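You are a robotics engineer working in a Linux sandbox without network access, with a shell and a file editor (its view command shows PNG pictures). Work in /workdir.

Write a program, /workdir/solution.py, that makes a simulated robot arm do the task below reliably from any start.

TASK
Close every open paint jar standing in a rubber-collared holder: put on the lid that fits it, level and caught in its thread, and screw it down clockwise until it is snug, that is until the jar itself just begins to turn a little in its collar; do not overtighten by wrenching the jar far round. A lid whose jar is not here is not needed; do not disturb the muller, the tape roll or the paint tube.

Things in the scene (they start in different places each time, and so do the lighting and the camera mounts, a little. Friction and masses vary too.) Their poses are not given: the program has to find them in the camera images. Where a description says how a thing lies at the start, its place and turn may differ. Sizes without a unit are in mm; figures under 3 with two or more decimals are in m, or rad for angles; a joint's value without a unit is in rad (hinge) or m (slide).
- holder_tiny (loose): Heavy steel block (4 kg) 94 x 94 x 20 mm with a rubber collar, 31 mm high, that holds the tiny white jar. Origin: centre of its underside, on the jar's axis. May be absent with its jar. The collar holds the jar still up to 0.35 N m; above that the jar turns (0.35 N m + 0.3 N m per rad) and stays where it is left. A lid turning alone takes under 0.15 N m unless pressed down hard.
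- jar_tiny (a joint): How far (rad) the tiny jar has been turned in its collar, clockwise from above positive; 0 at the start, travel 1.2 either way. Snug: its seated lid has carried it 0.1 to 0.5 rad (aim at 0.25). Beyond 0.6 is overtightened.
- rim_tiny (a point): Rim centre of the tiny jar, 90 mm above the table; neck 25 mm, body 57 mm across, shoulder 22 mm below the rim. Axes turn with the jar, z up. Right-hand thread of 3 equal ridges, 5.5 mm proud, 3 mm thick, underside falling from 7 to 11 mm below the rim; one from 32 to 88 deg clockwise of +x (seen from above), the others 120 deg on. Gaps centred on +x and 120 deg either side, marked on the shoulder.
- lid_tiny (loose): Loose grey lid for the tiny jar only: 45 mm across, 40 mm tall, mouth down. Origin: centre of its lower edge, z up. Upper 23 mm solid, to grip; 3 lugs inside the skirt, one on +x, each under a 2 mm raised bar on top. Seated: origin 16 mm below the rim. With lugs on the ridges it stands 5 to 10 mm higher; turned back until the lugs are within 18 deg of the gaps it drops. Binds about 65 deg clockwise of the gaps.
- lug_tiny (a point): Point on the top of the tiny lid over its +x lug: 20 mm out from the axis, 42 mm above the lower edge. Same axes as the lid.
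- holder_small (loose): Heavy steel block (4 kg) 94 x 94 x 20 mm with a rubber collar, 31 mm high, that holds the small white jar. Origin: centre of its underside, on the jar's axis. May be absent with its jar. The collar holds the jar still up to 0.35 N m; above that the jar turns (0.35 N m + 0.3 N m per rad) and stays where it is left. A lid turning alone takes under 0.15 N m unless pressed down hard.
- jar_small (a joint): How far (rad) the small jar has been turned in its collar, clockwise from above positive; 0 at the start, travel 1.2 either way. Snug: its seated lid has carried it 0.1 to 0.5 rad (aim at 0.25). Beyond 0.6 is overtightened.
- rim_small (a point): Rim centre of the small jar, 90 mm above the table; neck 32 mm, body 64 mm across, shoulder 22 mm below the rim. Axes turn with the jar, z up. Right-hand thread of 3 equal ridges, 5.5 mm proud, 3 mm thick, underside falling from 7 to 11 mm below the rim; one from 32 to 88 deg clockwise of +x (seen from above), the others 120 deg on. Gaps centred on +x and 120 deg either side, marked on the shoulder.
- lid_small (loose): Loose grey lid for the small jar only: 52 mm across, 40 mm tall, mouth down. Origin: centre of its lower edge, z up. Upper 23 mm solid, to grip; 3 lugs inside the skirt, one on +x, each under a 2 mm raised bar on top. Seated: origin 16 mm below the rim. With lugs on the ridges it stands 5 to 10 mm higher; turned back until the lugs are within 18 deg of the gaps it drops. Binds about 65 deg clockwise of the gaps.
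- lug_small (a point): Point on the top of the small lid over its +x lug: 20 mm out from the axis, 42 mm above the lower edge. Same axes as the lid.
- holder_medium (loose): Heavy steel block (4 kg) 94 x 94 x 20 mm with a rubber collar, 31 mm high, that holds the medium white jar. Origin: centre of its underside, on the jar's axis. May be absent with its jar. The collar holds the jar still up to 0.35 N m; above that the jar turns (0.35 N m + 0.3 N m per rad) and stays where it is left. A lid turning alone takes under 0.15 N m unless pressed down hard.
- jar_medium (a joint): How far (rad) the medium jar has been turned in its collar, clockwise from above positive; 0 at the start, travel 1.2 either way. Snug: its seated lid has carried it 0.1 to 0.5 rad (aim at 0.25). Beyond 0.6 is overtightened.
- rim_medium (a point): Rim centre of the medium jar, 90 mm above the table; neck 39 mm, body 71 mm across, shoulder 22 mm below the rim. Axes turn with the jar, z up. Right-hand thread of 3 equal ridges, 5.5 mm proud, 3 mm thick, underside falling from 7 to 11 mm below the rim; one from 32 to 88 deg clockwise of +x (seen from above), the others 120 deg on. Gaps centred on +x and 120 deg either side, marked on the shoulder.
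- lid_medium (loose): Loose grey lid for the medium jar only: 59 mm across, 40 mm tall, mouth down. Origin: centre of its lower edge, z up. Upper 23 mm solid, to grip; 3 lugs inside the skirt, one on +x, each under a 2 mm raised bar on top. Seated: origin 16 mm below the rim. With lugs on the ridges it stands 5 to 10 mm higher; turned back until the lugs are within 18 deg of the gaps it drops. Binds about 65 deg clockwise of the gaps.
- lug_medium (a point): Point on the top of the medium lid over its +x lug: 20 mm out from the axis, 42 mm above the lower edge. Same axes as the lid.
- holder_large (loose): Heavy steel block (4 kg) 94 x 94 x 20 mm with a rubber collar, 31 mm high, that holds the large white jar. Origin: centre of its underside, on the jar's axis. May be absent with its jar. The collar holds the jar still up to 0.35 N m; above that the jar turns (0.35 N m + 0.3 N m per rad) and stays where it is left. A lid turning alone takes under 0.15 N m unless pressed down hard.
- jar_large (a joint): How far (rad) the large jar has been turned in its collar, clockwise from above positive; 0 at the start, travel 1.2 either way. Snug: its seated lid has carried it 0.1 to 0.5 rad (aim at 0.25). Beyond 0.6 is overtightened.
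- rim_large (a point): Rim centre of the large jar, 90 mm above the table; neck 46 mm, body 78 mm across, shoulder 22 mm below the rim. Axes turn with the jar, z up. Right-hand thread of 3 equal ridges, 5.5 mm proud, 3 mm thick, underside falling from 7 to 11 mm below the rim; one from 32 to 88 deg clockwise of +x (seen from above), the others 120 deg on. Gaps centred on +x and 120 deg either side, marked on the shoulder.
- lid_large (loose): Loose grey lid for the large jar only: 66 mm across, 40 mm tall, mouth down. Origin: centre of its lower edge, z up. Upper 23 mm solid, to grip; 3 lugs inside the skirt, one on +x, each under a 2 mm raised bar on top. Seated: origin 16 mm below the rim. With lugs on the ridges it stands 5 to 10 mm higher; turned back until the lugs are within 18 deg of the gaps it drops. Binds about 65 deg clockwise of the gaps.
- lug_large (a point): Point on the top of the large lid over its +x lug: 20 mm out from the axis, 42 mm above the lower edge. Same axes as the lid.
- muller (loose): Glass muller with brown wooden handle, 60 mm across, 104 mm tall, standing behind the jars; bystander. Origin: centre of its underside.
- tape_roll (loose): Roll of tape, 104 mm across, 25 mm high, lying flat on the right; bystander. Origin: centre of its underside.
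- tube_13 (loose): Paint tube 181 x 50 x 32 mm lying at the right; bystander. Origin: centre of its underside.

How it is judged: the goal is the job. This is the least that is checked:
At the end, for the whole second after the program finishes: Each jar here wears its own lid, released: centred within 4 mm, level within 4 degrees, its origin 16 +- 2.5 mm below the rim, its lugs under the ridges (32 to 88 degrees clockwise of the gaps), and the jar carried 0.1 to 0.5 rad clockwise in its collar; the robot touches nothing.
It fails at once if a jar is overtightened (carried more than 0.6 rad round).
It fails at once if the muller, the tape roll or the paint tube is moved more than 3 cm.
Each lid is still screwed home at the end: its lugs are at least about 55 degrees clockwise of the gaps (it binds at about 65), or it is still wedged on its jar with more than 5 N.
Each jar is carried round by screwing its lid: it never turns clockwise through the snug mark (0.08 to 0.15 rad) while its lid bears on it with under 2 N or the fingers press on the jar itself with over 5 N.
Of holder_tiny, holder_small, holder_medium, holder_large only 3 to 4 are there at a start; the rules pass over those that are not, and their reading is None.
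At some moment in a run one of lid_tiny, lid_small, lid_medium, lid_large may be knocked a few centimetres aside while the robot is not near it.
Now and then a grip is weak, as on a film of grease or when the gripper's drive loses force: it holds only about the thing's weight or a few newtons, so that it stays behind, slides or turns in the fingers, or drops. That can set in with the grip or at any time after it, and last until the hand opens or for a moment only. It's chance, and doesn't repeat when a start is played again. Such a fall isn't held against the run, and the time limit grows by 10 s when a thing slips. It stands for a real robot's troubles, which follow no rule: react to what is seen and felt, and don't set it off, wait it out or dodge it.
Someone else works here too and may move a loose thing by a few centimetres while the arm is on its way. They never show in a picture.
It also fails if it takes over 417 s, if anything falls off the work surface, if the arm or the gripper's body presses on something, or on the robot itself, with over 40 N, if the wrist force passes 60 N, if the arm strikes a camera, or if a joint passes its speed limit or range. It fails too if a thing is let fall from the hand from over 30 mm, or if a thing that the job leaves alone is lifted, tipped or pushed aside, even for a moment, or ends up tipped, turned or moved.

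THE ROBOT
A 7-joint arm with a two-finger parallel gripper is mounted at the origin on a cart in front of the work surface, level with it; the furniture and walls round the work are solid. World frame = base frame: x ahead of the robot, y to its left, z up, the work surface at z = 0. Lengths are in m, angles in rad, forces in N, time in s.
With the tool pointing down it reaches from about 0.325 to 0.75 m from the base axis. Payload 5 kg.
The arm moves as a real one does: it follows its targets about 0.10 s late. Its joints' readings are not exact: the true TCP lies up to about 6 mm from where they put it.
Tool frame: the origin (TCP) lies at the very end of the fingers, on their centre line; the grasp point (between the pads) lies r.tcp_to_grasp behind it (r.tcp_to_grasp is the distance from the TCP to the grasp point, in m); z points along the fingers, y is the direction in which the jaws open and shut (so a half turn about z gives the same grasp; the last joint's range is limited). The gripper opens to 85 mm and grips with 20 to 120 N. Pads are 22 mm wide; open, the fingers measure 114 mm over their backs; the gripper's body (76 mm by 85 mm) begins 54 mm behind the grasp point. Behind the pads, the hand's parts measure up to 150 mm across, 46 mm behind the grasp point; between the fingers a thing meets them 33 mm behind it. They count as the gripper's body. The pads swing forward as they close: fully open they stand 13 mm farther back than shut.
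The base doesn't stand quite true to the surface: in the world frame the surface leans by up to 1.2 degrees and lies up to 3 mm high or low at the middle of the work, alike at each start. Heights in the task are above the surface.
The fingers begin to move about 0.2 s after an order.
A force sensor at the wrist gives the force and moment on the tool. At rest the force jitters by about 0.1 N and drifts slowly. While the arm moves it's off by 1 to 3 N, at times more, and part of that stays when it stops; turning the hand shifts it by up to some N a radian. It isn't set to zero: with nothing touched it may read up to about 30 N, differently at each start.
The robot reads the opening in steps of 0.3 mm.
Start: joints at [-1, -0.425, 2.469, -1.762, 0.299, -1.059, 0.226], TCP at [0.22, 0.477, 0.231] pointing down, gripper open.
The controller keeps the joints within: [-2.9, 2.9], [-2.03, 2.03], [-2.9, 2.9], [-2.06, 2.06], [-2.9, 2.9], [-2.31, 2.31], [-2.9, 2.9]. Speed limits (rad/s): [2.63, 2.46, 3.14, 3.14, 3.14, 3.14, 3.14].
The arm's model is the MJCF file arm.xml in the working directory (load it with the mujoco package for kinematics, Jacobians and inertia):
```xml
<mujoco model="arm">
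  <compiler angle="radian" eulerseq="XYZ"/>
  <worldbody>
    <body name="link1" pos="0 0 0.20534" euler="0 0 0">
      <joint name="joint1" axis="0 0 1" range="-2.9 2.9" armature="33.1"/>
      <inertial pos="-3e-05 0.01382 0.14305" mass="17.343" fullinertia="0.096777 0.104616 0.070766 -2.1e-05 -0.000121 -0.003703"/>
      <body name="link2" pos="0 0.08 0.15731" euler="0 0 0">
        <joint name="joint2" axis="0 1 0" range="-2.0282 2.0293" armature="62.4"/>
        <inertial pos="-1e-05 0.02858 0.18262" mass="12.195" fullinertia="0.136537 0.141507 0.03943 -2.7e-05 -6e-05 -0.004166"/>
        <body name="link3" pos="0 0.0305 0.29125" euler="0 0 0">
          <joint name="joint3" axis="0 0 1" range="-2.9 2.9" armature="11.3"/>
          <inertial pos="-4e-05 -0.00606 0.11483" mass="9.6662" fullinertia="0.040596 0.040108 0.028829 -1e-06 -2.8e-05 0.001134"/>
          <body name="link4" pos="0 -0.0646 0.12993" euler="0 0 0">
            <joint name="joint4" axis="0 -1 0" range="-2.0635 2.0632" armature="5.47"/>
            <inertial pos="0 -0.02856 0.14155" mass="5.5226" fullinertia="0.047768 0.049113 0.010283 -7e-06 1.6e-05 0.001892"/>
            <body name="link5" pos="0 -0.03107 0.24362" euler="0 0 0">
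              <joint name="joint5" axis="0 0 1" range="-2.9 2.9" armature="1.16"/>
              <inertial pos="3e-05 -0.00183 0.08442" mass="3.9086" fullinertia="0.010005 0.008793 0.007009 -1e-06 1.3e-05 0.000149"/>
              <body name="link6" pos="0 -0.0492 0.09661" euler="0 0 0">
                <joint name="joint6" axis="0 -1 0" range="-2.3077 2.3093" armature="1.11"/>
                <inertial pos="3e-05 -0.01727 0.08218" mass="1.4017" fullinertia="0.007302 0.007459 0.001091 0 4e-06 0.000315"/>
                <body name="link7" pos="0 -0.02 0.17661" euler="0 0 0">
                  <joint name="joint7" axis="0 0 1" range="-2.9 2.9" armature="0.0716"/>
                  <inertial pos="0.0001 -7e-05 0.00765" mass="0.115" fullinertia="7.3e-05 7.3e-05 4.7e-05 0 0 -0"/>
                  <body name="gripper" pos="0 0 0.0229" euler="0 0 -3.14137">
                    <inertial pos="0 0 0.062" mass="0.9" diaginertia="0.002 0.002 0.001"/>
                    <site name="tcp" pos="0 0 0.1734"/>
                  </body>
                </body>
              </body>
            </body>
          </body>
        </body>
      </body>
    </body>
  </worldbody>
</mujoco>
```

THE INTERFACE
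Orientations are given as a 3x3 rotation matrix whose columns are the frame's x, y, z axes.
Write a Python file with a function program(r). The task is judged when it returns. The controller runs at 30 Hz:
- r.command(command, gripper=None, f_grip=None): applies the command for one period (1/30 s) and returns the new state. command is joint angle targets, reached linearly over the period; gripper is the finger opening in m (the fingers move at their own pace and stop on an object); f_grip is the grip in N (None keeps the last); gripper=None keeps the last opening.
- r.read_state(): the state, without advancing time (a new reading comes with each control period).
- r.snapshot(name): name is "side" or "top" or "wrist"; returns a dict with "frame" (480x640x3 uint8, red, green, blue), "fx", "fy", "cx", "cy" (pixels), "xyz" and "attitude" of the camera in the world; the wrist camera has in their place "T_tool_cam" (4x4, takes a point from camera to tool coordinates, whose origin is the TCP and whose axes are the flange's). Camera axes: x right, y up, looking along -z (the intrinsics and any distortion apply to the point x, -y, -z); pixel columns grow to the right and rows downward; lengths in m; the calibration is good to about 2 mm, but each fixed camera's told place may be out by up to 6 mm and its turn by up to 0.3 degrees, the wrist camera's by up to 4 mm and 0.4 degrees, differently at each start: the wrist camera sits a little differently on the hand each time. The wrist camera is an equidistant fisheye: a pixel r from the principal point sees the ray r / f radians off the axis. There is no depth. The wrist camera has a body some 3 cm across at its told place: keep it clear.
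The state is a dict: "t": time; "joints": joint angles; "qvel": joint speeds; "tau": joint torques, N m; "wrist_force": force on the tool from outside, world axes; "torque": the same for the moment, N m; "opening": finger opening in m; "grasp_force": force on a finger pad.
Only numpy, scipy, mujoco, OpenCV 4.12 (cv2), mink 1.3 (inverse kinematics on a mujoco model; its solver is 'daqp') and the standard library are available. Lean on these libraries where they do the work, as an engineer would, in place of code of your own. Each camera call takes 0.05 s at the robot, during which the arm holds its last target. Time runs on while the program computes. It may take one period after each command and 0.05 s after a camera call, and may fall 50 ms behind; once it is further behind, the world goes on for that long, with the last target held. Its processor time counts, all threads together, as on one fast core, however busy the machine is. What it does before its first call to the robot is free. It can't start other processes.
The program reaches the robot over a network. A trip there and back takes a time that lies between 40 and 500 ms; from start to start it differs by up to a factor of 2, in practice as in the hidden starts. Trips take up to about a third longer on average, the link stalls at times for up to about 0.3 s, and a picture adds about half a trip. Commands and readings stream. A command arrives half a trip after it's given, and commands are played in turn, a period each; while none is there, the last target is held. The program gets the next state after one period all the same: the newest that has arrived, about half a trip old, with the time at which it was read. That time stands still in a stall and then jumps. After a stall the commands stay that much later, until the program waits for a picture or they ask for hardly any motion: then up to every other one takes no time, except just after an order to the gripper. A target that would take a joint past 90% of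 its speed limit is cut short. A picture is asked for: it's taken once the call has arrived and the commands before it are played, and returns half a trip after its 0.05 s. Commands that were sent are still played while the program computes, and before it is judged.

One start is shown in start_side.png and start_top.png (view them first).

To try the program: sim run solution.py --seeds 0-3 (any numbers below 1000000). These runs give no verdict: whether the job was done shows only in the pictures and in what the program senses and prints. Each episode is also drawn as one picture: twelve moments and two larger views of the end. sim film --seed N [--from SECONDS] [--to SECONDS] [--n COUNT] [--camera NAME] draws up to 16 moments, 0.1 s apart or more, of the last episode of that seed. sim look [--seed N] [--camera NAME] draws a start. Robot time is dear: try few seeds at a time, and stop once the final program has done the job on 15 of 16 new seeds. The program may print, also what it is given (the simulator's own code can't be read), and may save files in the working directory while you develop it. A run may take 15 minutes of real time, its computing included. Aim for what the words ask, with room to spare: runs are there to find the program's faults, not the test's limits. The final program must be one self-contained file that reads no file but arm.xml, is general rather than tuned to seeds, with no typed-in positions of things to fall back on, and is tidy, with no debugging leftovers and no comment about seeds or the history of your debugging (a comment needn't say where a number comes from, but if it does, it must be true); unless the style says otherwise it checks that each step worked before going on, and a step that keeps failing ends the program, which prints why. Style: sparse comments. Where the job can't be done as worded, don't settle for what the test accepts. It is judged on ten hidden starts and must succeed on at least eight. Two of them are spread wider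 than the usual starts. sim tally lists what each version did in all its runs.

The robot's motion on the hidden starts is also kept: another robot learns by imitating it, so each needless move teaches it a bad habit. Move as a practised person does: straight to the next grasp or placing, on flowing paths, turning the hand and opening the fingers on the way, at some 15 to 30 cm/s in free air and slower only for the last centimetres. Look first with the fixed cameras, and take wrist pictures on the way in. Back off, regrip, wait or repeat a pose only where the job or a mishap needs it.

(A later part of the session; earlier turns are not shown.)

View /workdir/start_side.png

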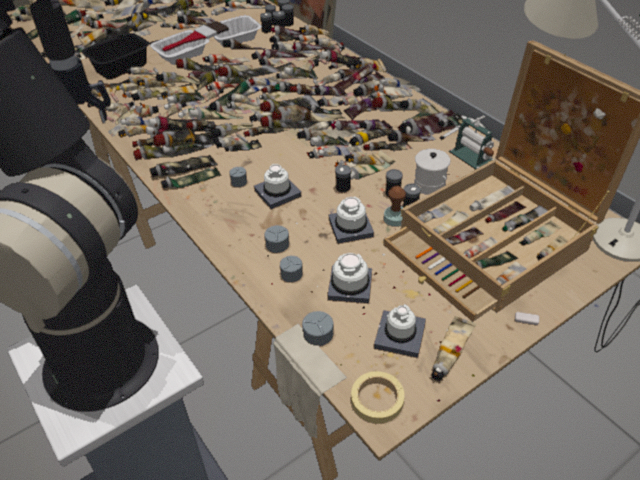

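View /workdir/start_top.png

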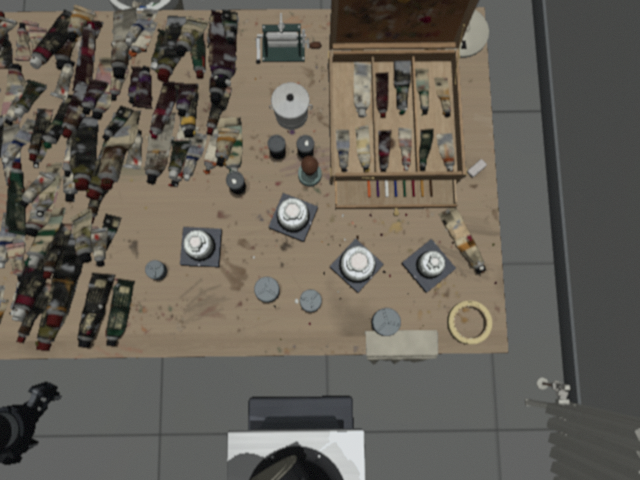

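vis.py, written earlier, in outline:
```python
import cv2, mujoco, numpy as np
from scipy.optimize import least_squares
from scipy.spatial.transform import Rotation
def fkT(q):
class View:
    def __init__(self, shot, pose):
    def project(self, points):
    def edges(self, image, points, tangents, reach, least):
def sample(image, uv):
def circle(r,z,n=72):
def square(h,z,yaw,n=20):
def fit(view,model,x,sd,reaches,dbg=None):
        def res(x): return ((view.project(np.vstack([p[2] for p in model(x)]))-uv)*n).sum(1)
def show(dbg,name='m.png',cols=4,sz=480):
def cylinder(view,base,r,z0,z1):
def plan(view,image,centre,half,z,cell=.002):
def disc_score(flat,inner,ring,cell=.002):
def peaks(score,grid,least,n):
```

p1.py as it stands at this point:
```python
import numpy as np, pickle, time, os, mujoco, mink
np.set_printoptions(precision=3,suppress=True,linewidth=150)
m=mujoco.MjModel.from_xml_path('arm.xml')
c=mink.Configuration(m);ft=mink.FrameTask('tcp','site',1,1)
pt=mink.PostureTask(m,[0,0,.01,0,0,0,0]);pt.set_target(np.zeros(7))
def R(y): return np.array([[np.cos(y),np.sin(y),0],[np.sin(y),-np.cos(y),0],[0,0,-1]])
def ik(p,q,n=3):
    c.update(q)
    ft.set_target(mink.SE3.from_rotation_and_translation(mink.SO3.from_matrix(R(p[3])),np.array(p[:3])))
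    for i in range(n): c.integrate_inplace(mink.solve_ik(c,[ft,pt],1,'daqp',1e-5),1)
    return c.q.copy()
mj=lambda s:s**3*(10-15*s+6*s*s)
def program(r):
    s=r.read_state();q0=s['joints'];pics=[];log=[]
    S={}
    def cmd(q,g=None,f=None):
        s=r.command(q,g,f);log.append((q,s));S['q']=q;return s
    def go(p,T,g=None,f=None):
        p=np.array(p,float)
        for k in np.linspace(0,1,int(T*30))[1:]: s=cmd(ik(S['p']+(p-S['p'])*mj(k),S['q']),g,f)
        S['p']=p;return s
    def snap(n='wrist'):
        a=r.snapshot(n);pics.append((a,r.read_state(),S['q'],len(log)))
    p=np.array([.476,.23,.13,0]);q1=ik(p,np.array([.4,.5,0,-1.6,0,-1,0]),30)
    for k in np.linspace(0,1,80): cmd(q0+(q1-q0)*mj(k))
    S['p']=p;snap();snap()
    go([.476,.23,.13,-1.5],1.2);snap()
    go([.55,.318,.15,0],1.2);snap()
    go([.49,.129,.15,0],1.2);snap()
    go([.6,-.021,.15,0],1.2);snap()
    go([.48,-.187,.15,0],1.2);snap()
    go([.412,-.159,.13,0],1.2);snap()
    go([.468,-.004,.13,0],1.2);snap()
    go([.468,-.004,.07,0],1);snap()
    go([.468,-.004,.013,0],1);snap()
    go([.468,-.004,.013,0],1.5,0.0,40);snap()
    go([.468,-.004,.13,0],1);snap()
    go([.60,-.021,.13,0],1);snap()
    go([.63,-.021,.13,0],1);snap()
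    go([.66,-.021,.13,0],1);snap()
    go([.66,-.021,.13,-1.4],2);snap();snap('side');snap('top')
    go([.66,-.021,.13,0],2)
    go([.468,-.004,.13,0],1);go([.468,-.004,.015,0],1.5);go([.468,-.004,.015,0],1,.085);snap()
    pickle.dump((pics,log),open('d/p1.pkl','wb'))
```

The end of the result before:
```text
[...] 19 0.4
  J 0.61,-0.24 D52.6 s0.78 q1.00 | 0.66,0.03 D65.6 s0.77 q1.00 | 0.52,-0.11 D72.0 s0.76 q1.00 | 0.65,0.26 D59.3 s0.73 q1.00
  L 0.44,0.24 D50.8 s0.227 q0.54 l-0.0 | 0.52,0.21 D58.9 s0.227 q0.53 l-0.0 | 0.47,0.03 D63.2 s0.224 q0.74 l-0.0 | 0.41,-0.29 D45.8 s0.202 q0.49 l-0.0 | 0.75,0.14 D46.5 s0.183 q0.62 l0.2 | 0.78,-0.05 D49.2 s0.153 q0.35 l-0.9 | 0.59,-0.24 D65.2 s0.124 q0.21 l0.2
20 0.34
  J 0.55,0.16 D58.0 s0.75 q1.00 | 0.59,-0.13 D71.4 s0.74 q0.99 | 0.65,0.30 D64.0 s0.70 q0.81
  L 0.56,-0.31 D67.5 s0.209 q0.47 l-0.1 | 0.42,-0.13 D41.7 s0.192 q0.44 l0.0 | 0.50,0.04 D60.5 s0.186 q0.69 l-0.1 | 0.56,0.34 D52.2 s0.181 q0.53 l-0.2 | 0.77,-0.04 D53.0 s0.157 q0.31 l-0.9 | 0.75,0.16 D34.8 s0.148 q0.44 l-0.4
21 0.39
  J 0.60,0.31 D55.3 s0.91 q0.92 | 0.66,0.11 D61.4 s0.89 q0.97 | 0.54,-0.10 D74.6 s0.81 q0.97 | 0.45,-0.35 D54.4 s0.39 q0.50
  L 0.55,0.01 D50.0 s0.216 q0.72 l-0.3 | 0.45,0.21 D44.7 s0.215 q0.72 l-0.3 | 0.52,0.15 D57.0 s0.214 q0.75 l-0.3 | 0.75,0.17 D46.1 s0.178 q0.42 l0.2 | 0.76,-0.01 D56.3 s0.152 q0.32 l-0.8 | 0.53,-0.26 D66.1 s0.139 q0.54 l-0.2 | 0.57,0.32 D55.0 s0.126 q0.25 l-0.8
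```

```bash
cd /workdir; cat > p2.py <<'E'
exec(open('vis.py').read())
exec(open('p1.py').read().split('def program')[0])
def program(r):
    s=r.read_state();q0=s['joints'];pics=[];log=[];S={}
    def cmd(q,g=None,f=None):
        s=r.command(q,g,f);log.append((q,s));S['q']=q;return s
    def go(p,T):
        p=np.array(p,float);T=max(T,np.linalg.norm((p-S['p'])[:3])/.2)
        for k in np.linspace(0,1,int(T*30))[1:]: s=cmd(ik(S['p']+(p-S['p'])*mj(k),S['q']))
        S['p']=p
    def snap(tag):
        for i in range(24):cmd(S['q'])
        a=r.snapshot('wrist');pics.append((a,r.read_state(),S['q'],tag))
    o=r.snapshot('top');T=np.eye(4);T[:3,:3]=o['attitude'];T[:3,3]=o['xyz']
    J,L=survey(View(o,T));J=sorted([j[0] for j in J if j[1]>.45],key=lambda x:-x[1]);L=sorted([l[0] for l in L[:4]],key=lambda x:x[1])
    at=lambda j,y:np.r_[j[0]-.067*np.cos(y),j[1]-.067*np.sin(y),.148,y]
    p=at(J[0],0);q1=ik(p,np.array([.4,.5,0,-1.6,0,-1,0]),30)
    for k in np.linspace(0,1,80): cmd(q0+(q1-q0)*mj(k))
    S['p']=p
    for i,j in enumerate(J):
        for y in ((-1.5,0,1.5) if i==1 else (0,)):
            if i: go(at(j,y),1.3)
            snap(('jar',i,j))
    for i,l in enumerate(L):
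        go(np.r_[l[:2],.14,0],1);snap(('lid',i,l))
    k=len([f for f in os.listdir('d') if f.startswith('p2')])
    pickle.dump((o,pics,log),open(f'd/p2_{k}_{int(o["fx"]*100)}.pkl','wb'))
E
sim run p2.py --seeds 1-4; ls d
```

```text
seed 1: ran (25.78 s, 0.17 s of it while the program computed)
  peaks (forces smoothed over 0.04 s; joint_speed as a share of its limit): {'wrist_N': 1.77, 'joint_speed': 0.77}
seed 2: ran (27.42 s, 0.18 s of it while the program computed)
  peaks (forces smoothed over 0.04 s; joint_speed as a share of its limit): {'wrist_N': 1.83, 'joint_speed': 0.75}; upsets: ['lid_tiny was moved 19 mm at 5.3 s']
seed 3: ran (24.25 s, 0.16 s of it while the program computed)
  peaks (forces smoothed over 0.04 s; joint_speed as a share of its limit): {'wrist_N': 1.95, 'joint_speed': 0.74}; upsets: ['lid_tiny was moved 25 mm at 2.5 s']
seed 4: ran (26.67 s, 0.33 s of it while the program computed)
  peaks (forces smoothed over 0.04 s; joint_speed as a share of its limit): {'wrist_N': 1.75, 'joint_speed': 0.76}
seed 1 drawn, picture: /workdir/pics/film_6_1.png
seed 2 drawn, picture: /workdir/pics/film_6_2.png
seed 3 drawn, picture: /workdir/pics/film_6_3.png
seed 4 drawn, picture: /workdir/pics/film_6_4.png
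4 run
p0_0.pkl
p1.pkl
p2_0_56553.pkl
p2_1_56553.pkl
p2_2_56553.pkl
p2_3_56553.pkl
```

```bash
cd /workdir; cat > a6.py <<'E'
from vis import *
import pickle,glob
np.set_printoptions(precision=2,suppress=True,linewidth=170)
dbg=[]
def pads(v,W=.011,Y=.0427,Yb=.0445,Z=-.013):
    def line(a,b,n=12):
        a,b=np.array(a),np.array(b);return a+np.linspace(0,1,n)[:,None]*(b-a),np.tile((b-a)/np.linalg.norm(b-a),(n,1))
    def model(x):
        out=[]
        for s in (1,-1):
            for a,b in (([W,Yb,Z-.033],[W,Yb,Z-.004]),([.008,Y,Z],[-.008,Y,Z]),([-W,Y,Z-.004],[-W,Y,Z-.026])):
                P,T=line(np.array(a)*[1,s,1],np.array(b)*[1,s,1]);out.append((-v.light,.3,P+x,-s*T))
        return out
    return model
for f in sorted(glob.glob('d/p2*')):
    o,P,L=pickle.load(open(f,'rb'));print(f,P[0][0]['T_tool_cam'][:3,3]*1e3,P[0][0]['fx'],P[0][0]['cx'],P[0][0]['cy'])
    for k,(a,s,q,tag) in enumerate(P):
        v=View(a,a['T_tool_cam']);x,g,e=fit(v,pads(v),[0,0,0],[.01]*3,(14,5,2,2),dbg if k in(0,6) else None);print(x*1e3,round(g,2),round(e,2),s['opening'])
show(dbg,cols=3,sz=640)
E
python a6.py
```

View /workdir/m.png

```text
d/p2_0_56553.pkl [  69.43   -1.95 -142.97] 396.7557113373912 322.3164141572437 234.63718707343685
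[-1.82  2.78 -0.58] 0.17 0.2 0.085398
[-2.05  2.94 -1.94] 0.14 0.12 0.085398
[-2.09  3.01  0.38] 0.12 0.2 0.085398
[ 4.19 -2.12  3.52] 0.07 0.3 0.085398
[  4.17  -2.08 -15.38] 0.24 0.18 0.085398
[-2.16  3.04 -2.03] 0.18 0.23 0.085398
[-1.44  2.47 -3.24] 0.14 0.21 0.085398
[ 3.98 -2.03  4.91] 0.11 0.4 0.085398
[-2.2   3.13 -2.36] 0.14 0.17 0.085398
d/p2_1_56553.pkl [  69.43   -1.95 -142.97] 396.7557113373912 322.3164141572437 234.63718707343685
[5.78 0.75 8.15] 0.1 0.23 0.085398
[  5.81   0.48 -13.94] 0.19 0.19 0.085398
[ 3.84 -1.12  3.73] 0.07 0.09 0.085398
[-0.79 -4.78  0.99] 0.14 0.26 0.085398
[ 0.08 -4.1  -1.26] 0.12 0.06 0.085398
[  5.79   0.48 -14.62] 0.21 0.1 0.085398
[  5.79   0.49 -14.25] 0.21 0.22 0.085398
[  5.8    0.5  -14.21] 0.19 0.15 0.085398
[ 6.73 -0.26 11.45] 0.11 0.29 0.085398
d/p2_2_56553.pkl [  69.43   -1.95 -142.97] 396.7557113373912 322.3164141572437 234.63718707343685
[  2.83   0.62 -15.31] 0.22 0.15 0.085398
[8.2  6.12 2.65] 0.04 0.06 0.085398
[  2.88   0.63 -14.9 ] 0.22 0.17 0.085398
[  2.84   0.63 -18.11] 0.28 0.2 0.085398
[-0.95 -2.25 -5.93] 0.14 0.19 0.085398
[  2.83   0.61 -14.05] 0.24 0.14 0.085398
[  2.81   0.62 -15.48] 0.22 0.19 0.085398
[-1.23 -2.43 -5.09] 0.24 0.21 0.085398
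[  2.81   0.61 -16.34] 0.22 0.15 0.085398
[  2.84   0.63 -17.61] 0.22 0.12 0.085398
d/p2_3_56553.pkl [  69.43   -1.95 -142.97] 396.7557113373912 322.3164141572437 234.63718707343685
[12.69  5.7  -9.54] 0.12 0.22 0.085398
[0.91 5.23 0.59] 0.18 0.3 0.085398
[  6.23   0.4  -10.51] 0.21 0.21 0.085398
[  6.2    0.42 -10.64] 0.21 0.27 0.085398
[  6.22   0.42 -12.79] 0.21 0.12 0.085398
[  6.23   0.48 -10.09] 0.19 0.14 0.085398
[  6.22   0.45 -12.35] 0.22 0.3 0.085398
[  6.25   0.46 -12.34] 0.21 0.18 0.085398
[  6.24   0.46 -12.47] 0.25 0.33 0.085398
[ 0.89 -3.85 -3.51] 0.18 0.23 0.085398
```

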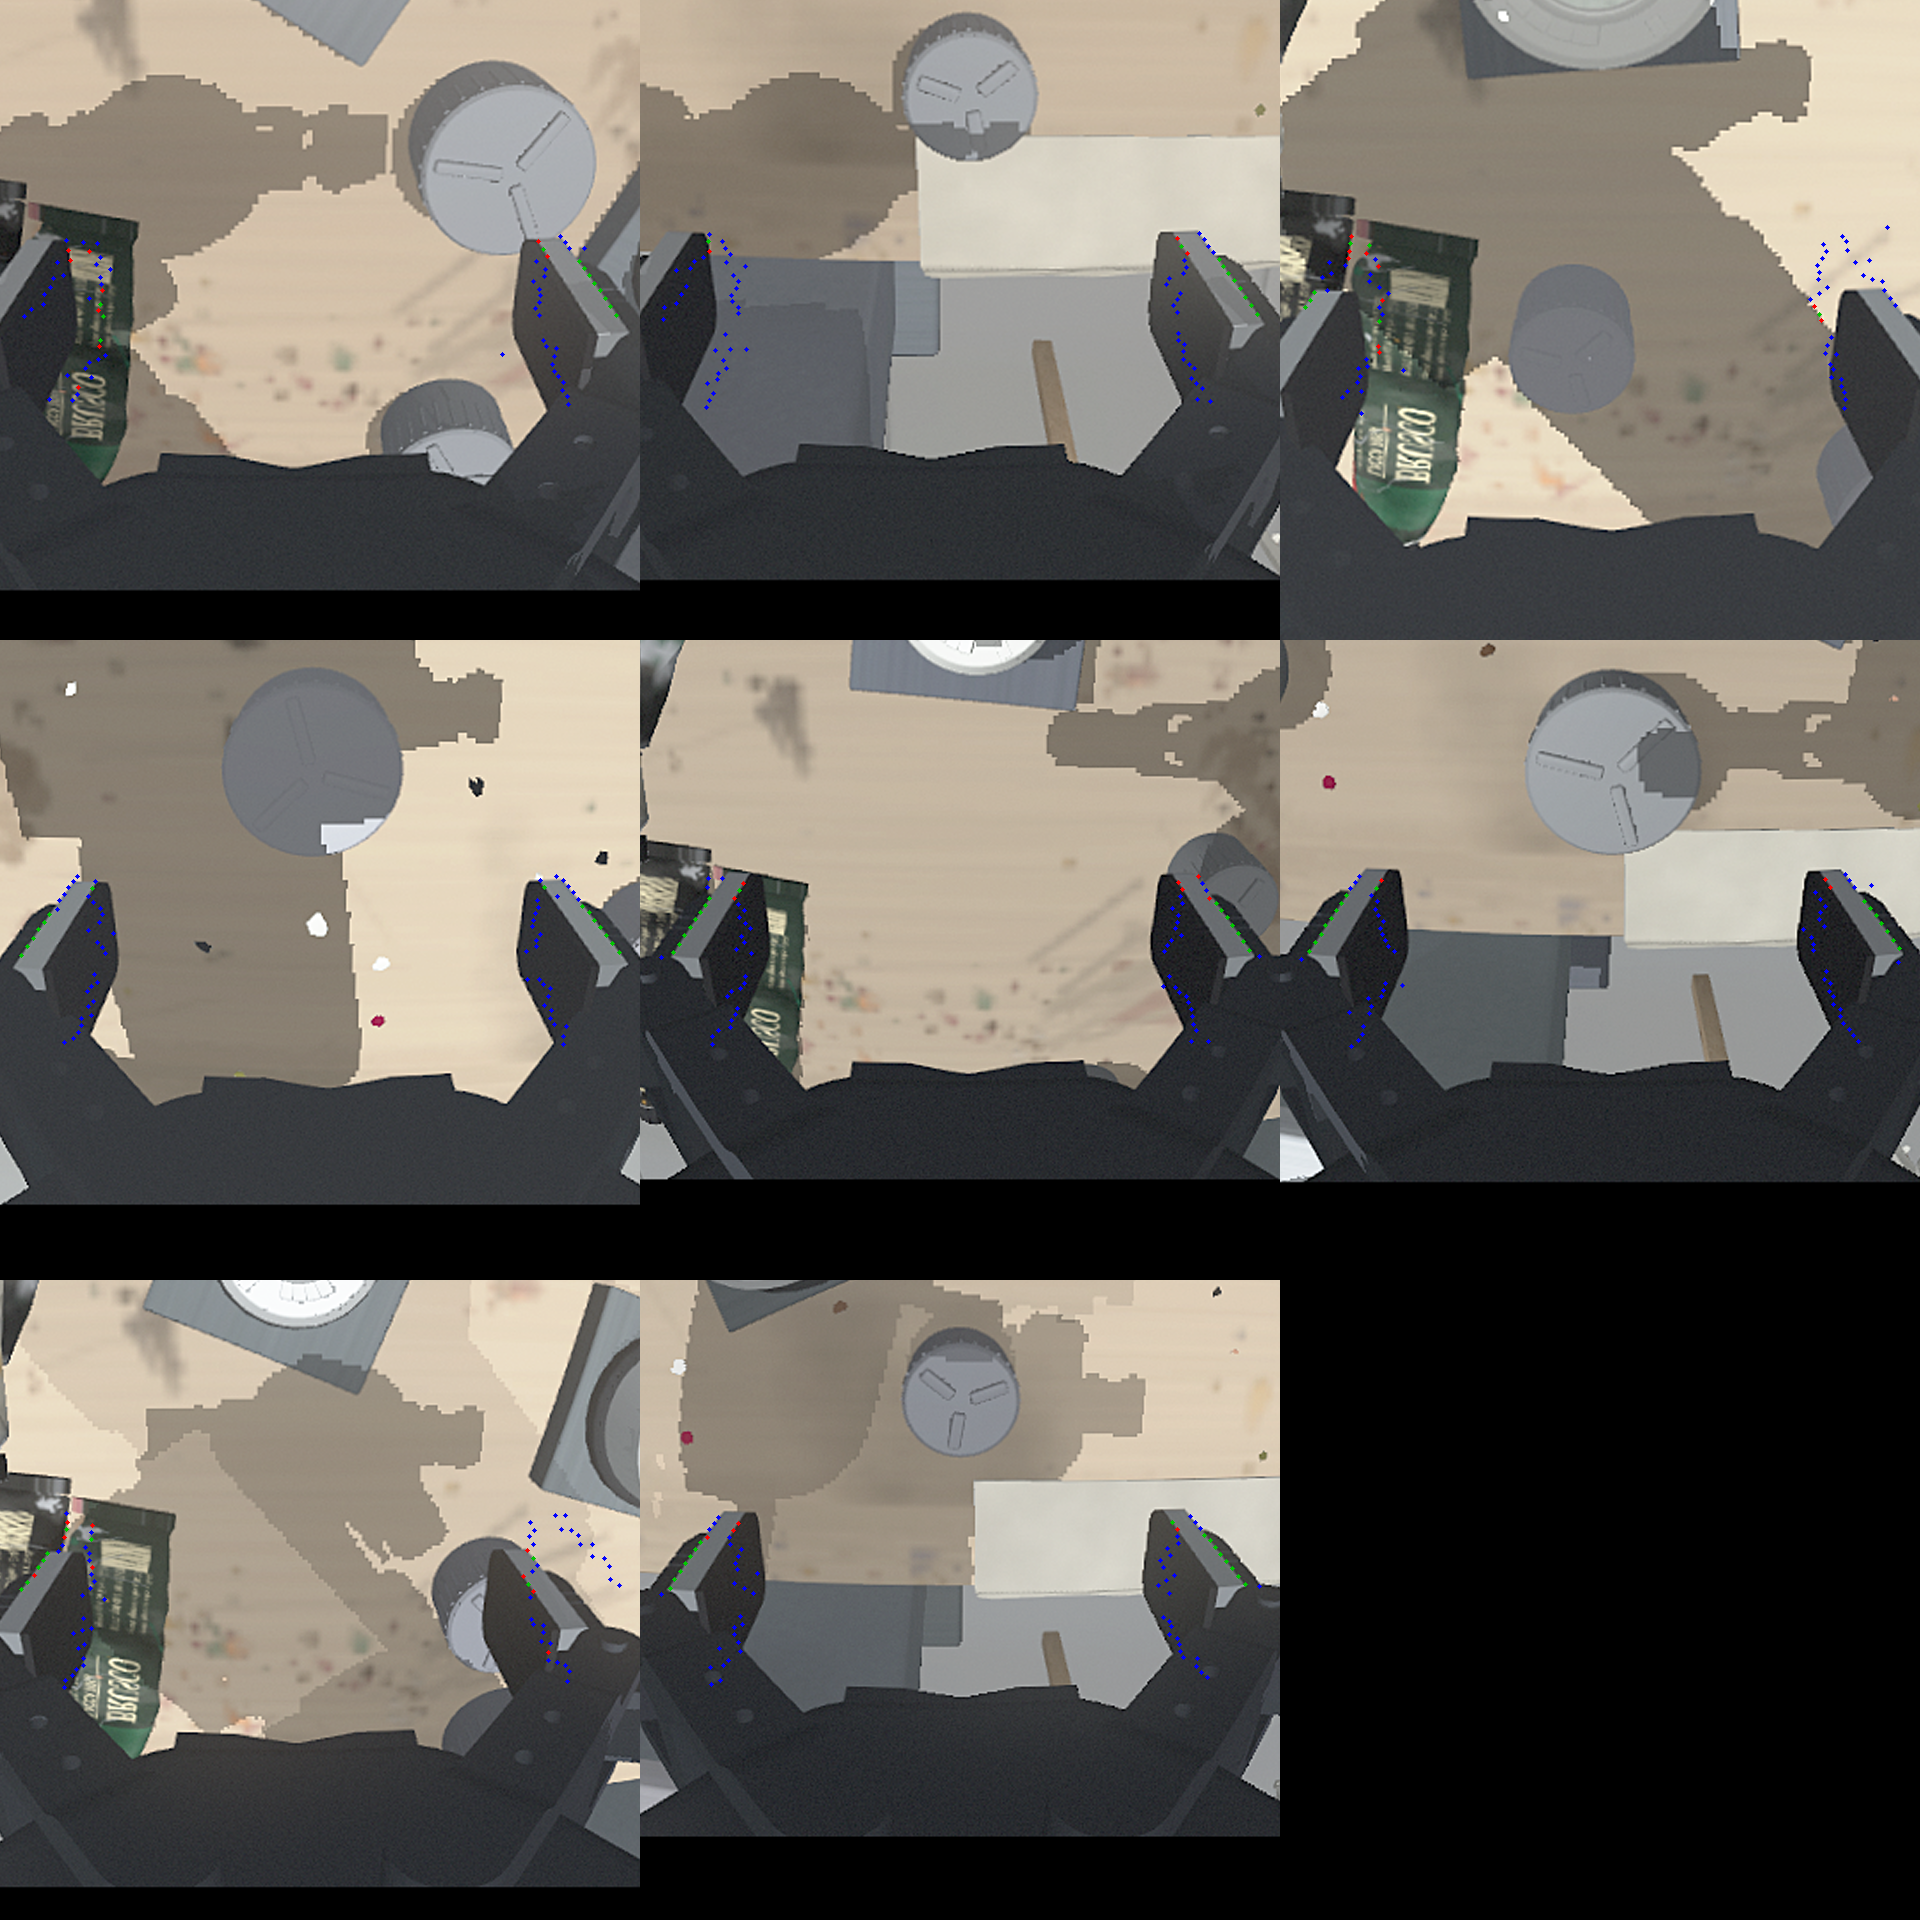

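```bash
cd /workdir; sed -i 's/P+x,-s\*T/P+x,s*T/' a6.py; python a6.py
```

View /workdir/m.png

```text
d/p2_0_56553.pkl [  69.43   -1.95 -142.97] 396.7557113373912 322.3164141572437 234.63718707343685
[-2.   -2.06 -1.17] 0.88 0.29 0.085398
[-1.97 -2.13 -1.42] 0.99 0.27 0.085398
[-1.96 -2.11 -1.36] 0.99 0.29 0.085398
[-1.95 -2.13 -1.44] 0.92 0.26 0.085398
[-1.97 -2.11 -1.38] 0.96 0.27 0.085398
[-1.98 -2.12 -1.39] 0.94 0.26 0.085398
[-1.99 -2.1  -1.43] 0.99 0.24 0.085398
[-1.98 -2.12 -1.44] 0.93 0.27 0.085398
[-1.95 -2.14 -1.44] 0.96 0.3 0.085398
d/p2_1_56553.pkl [  69.43   -1.95 -142.97] 396.7557113373912 322.3164141572437 234.63718707343685
[-0.16  0.75 -2.29] 0.83 0.26 0.085398
[-0.13  0.7  -2.54] 0.97 0.29 0.085398
[-0.08  0.68 -2.55] 0.97 0.31 0.085398
[-0.13  0.73 -2.67] 0.86 0.28 0.085398
[-0.12  0.7  -2.46] 0.97 0.3 0.085398
[-0.13  0.72 -2.54] 0.97 0.28 0.085398
[-0.13  0.7  -2.44] 0.97 0.27 0.085398
[-0.14  0.72 -2.42] 0.94 0.3 0.085398
[-0.19  0.75 -2.29] 0.78 0.26 0.085398
d/p2_2_56553.pkl [  69.43   -1.95 -142.97] 396.7557113373912 322.3164141572437 234.63718707343685
[-3.43  1.06 -0.5 ] 0.86 0.28 0.085398
[-3.37  1.05 -0.49] 0.94 0.35 0.085398
[-3.41  1.04 -0.29] 0.92 0.34 0.085398
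[-3.44  1.    0.  ] 0.89 0.32 0.085398
[-3.41  1.04 -0.29] 0.92 0.33 0.085398
[-3.35  1.07 -0.47] 0.93 0.35 0.085398
[-3.38  1.06 -0.54] 0.9 0.36 0.085398
[-3.35  1.07 -0.42] 0.86 0.32 0.085398
[-3.38  1.06 -0.46] 0.93 0.33 0.085398
[-3.42  1.03 -0.5 ] 0.89 0.32 0.085398
d/p2_3_56553.pkl [  69.43   -1.95 -142.97] 396.7557113373912 322.3164141572437 234.63718707343685
[0.33 0.68 2.6 ] 0.67 0.25 0.085398
[0.35 0.64 2.33] 0.86 0.27 0.085398
[0.35 0.64 2.32] 0.94 0.26 0.085398
[0.36 0.63 2.3 ] 0.93 0.26 0.085398
[0.32 0.66 2.14] 0.86 0.24 0.085398
[0.37 0.65 2.45] 0.85 0.26 0.085398
[0.34 0.65 2.22] 0.9 0.25 0.085398
[0.36 0.63 2.32] 0.94 0.26 0.085398
[0.35 0.61 2.3 ] 0.93 0.29 0.085398
[0.34 0.63 2.31] 0.93 0.26 0.085398
```

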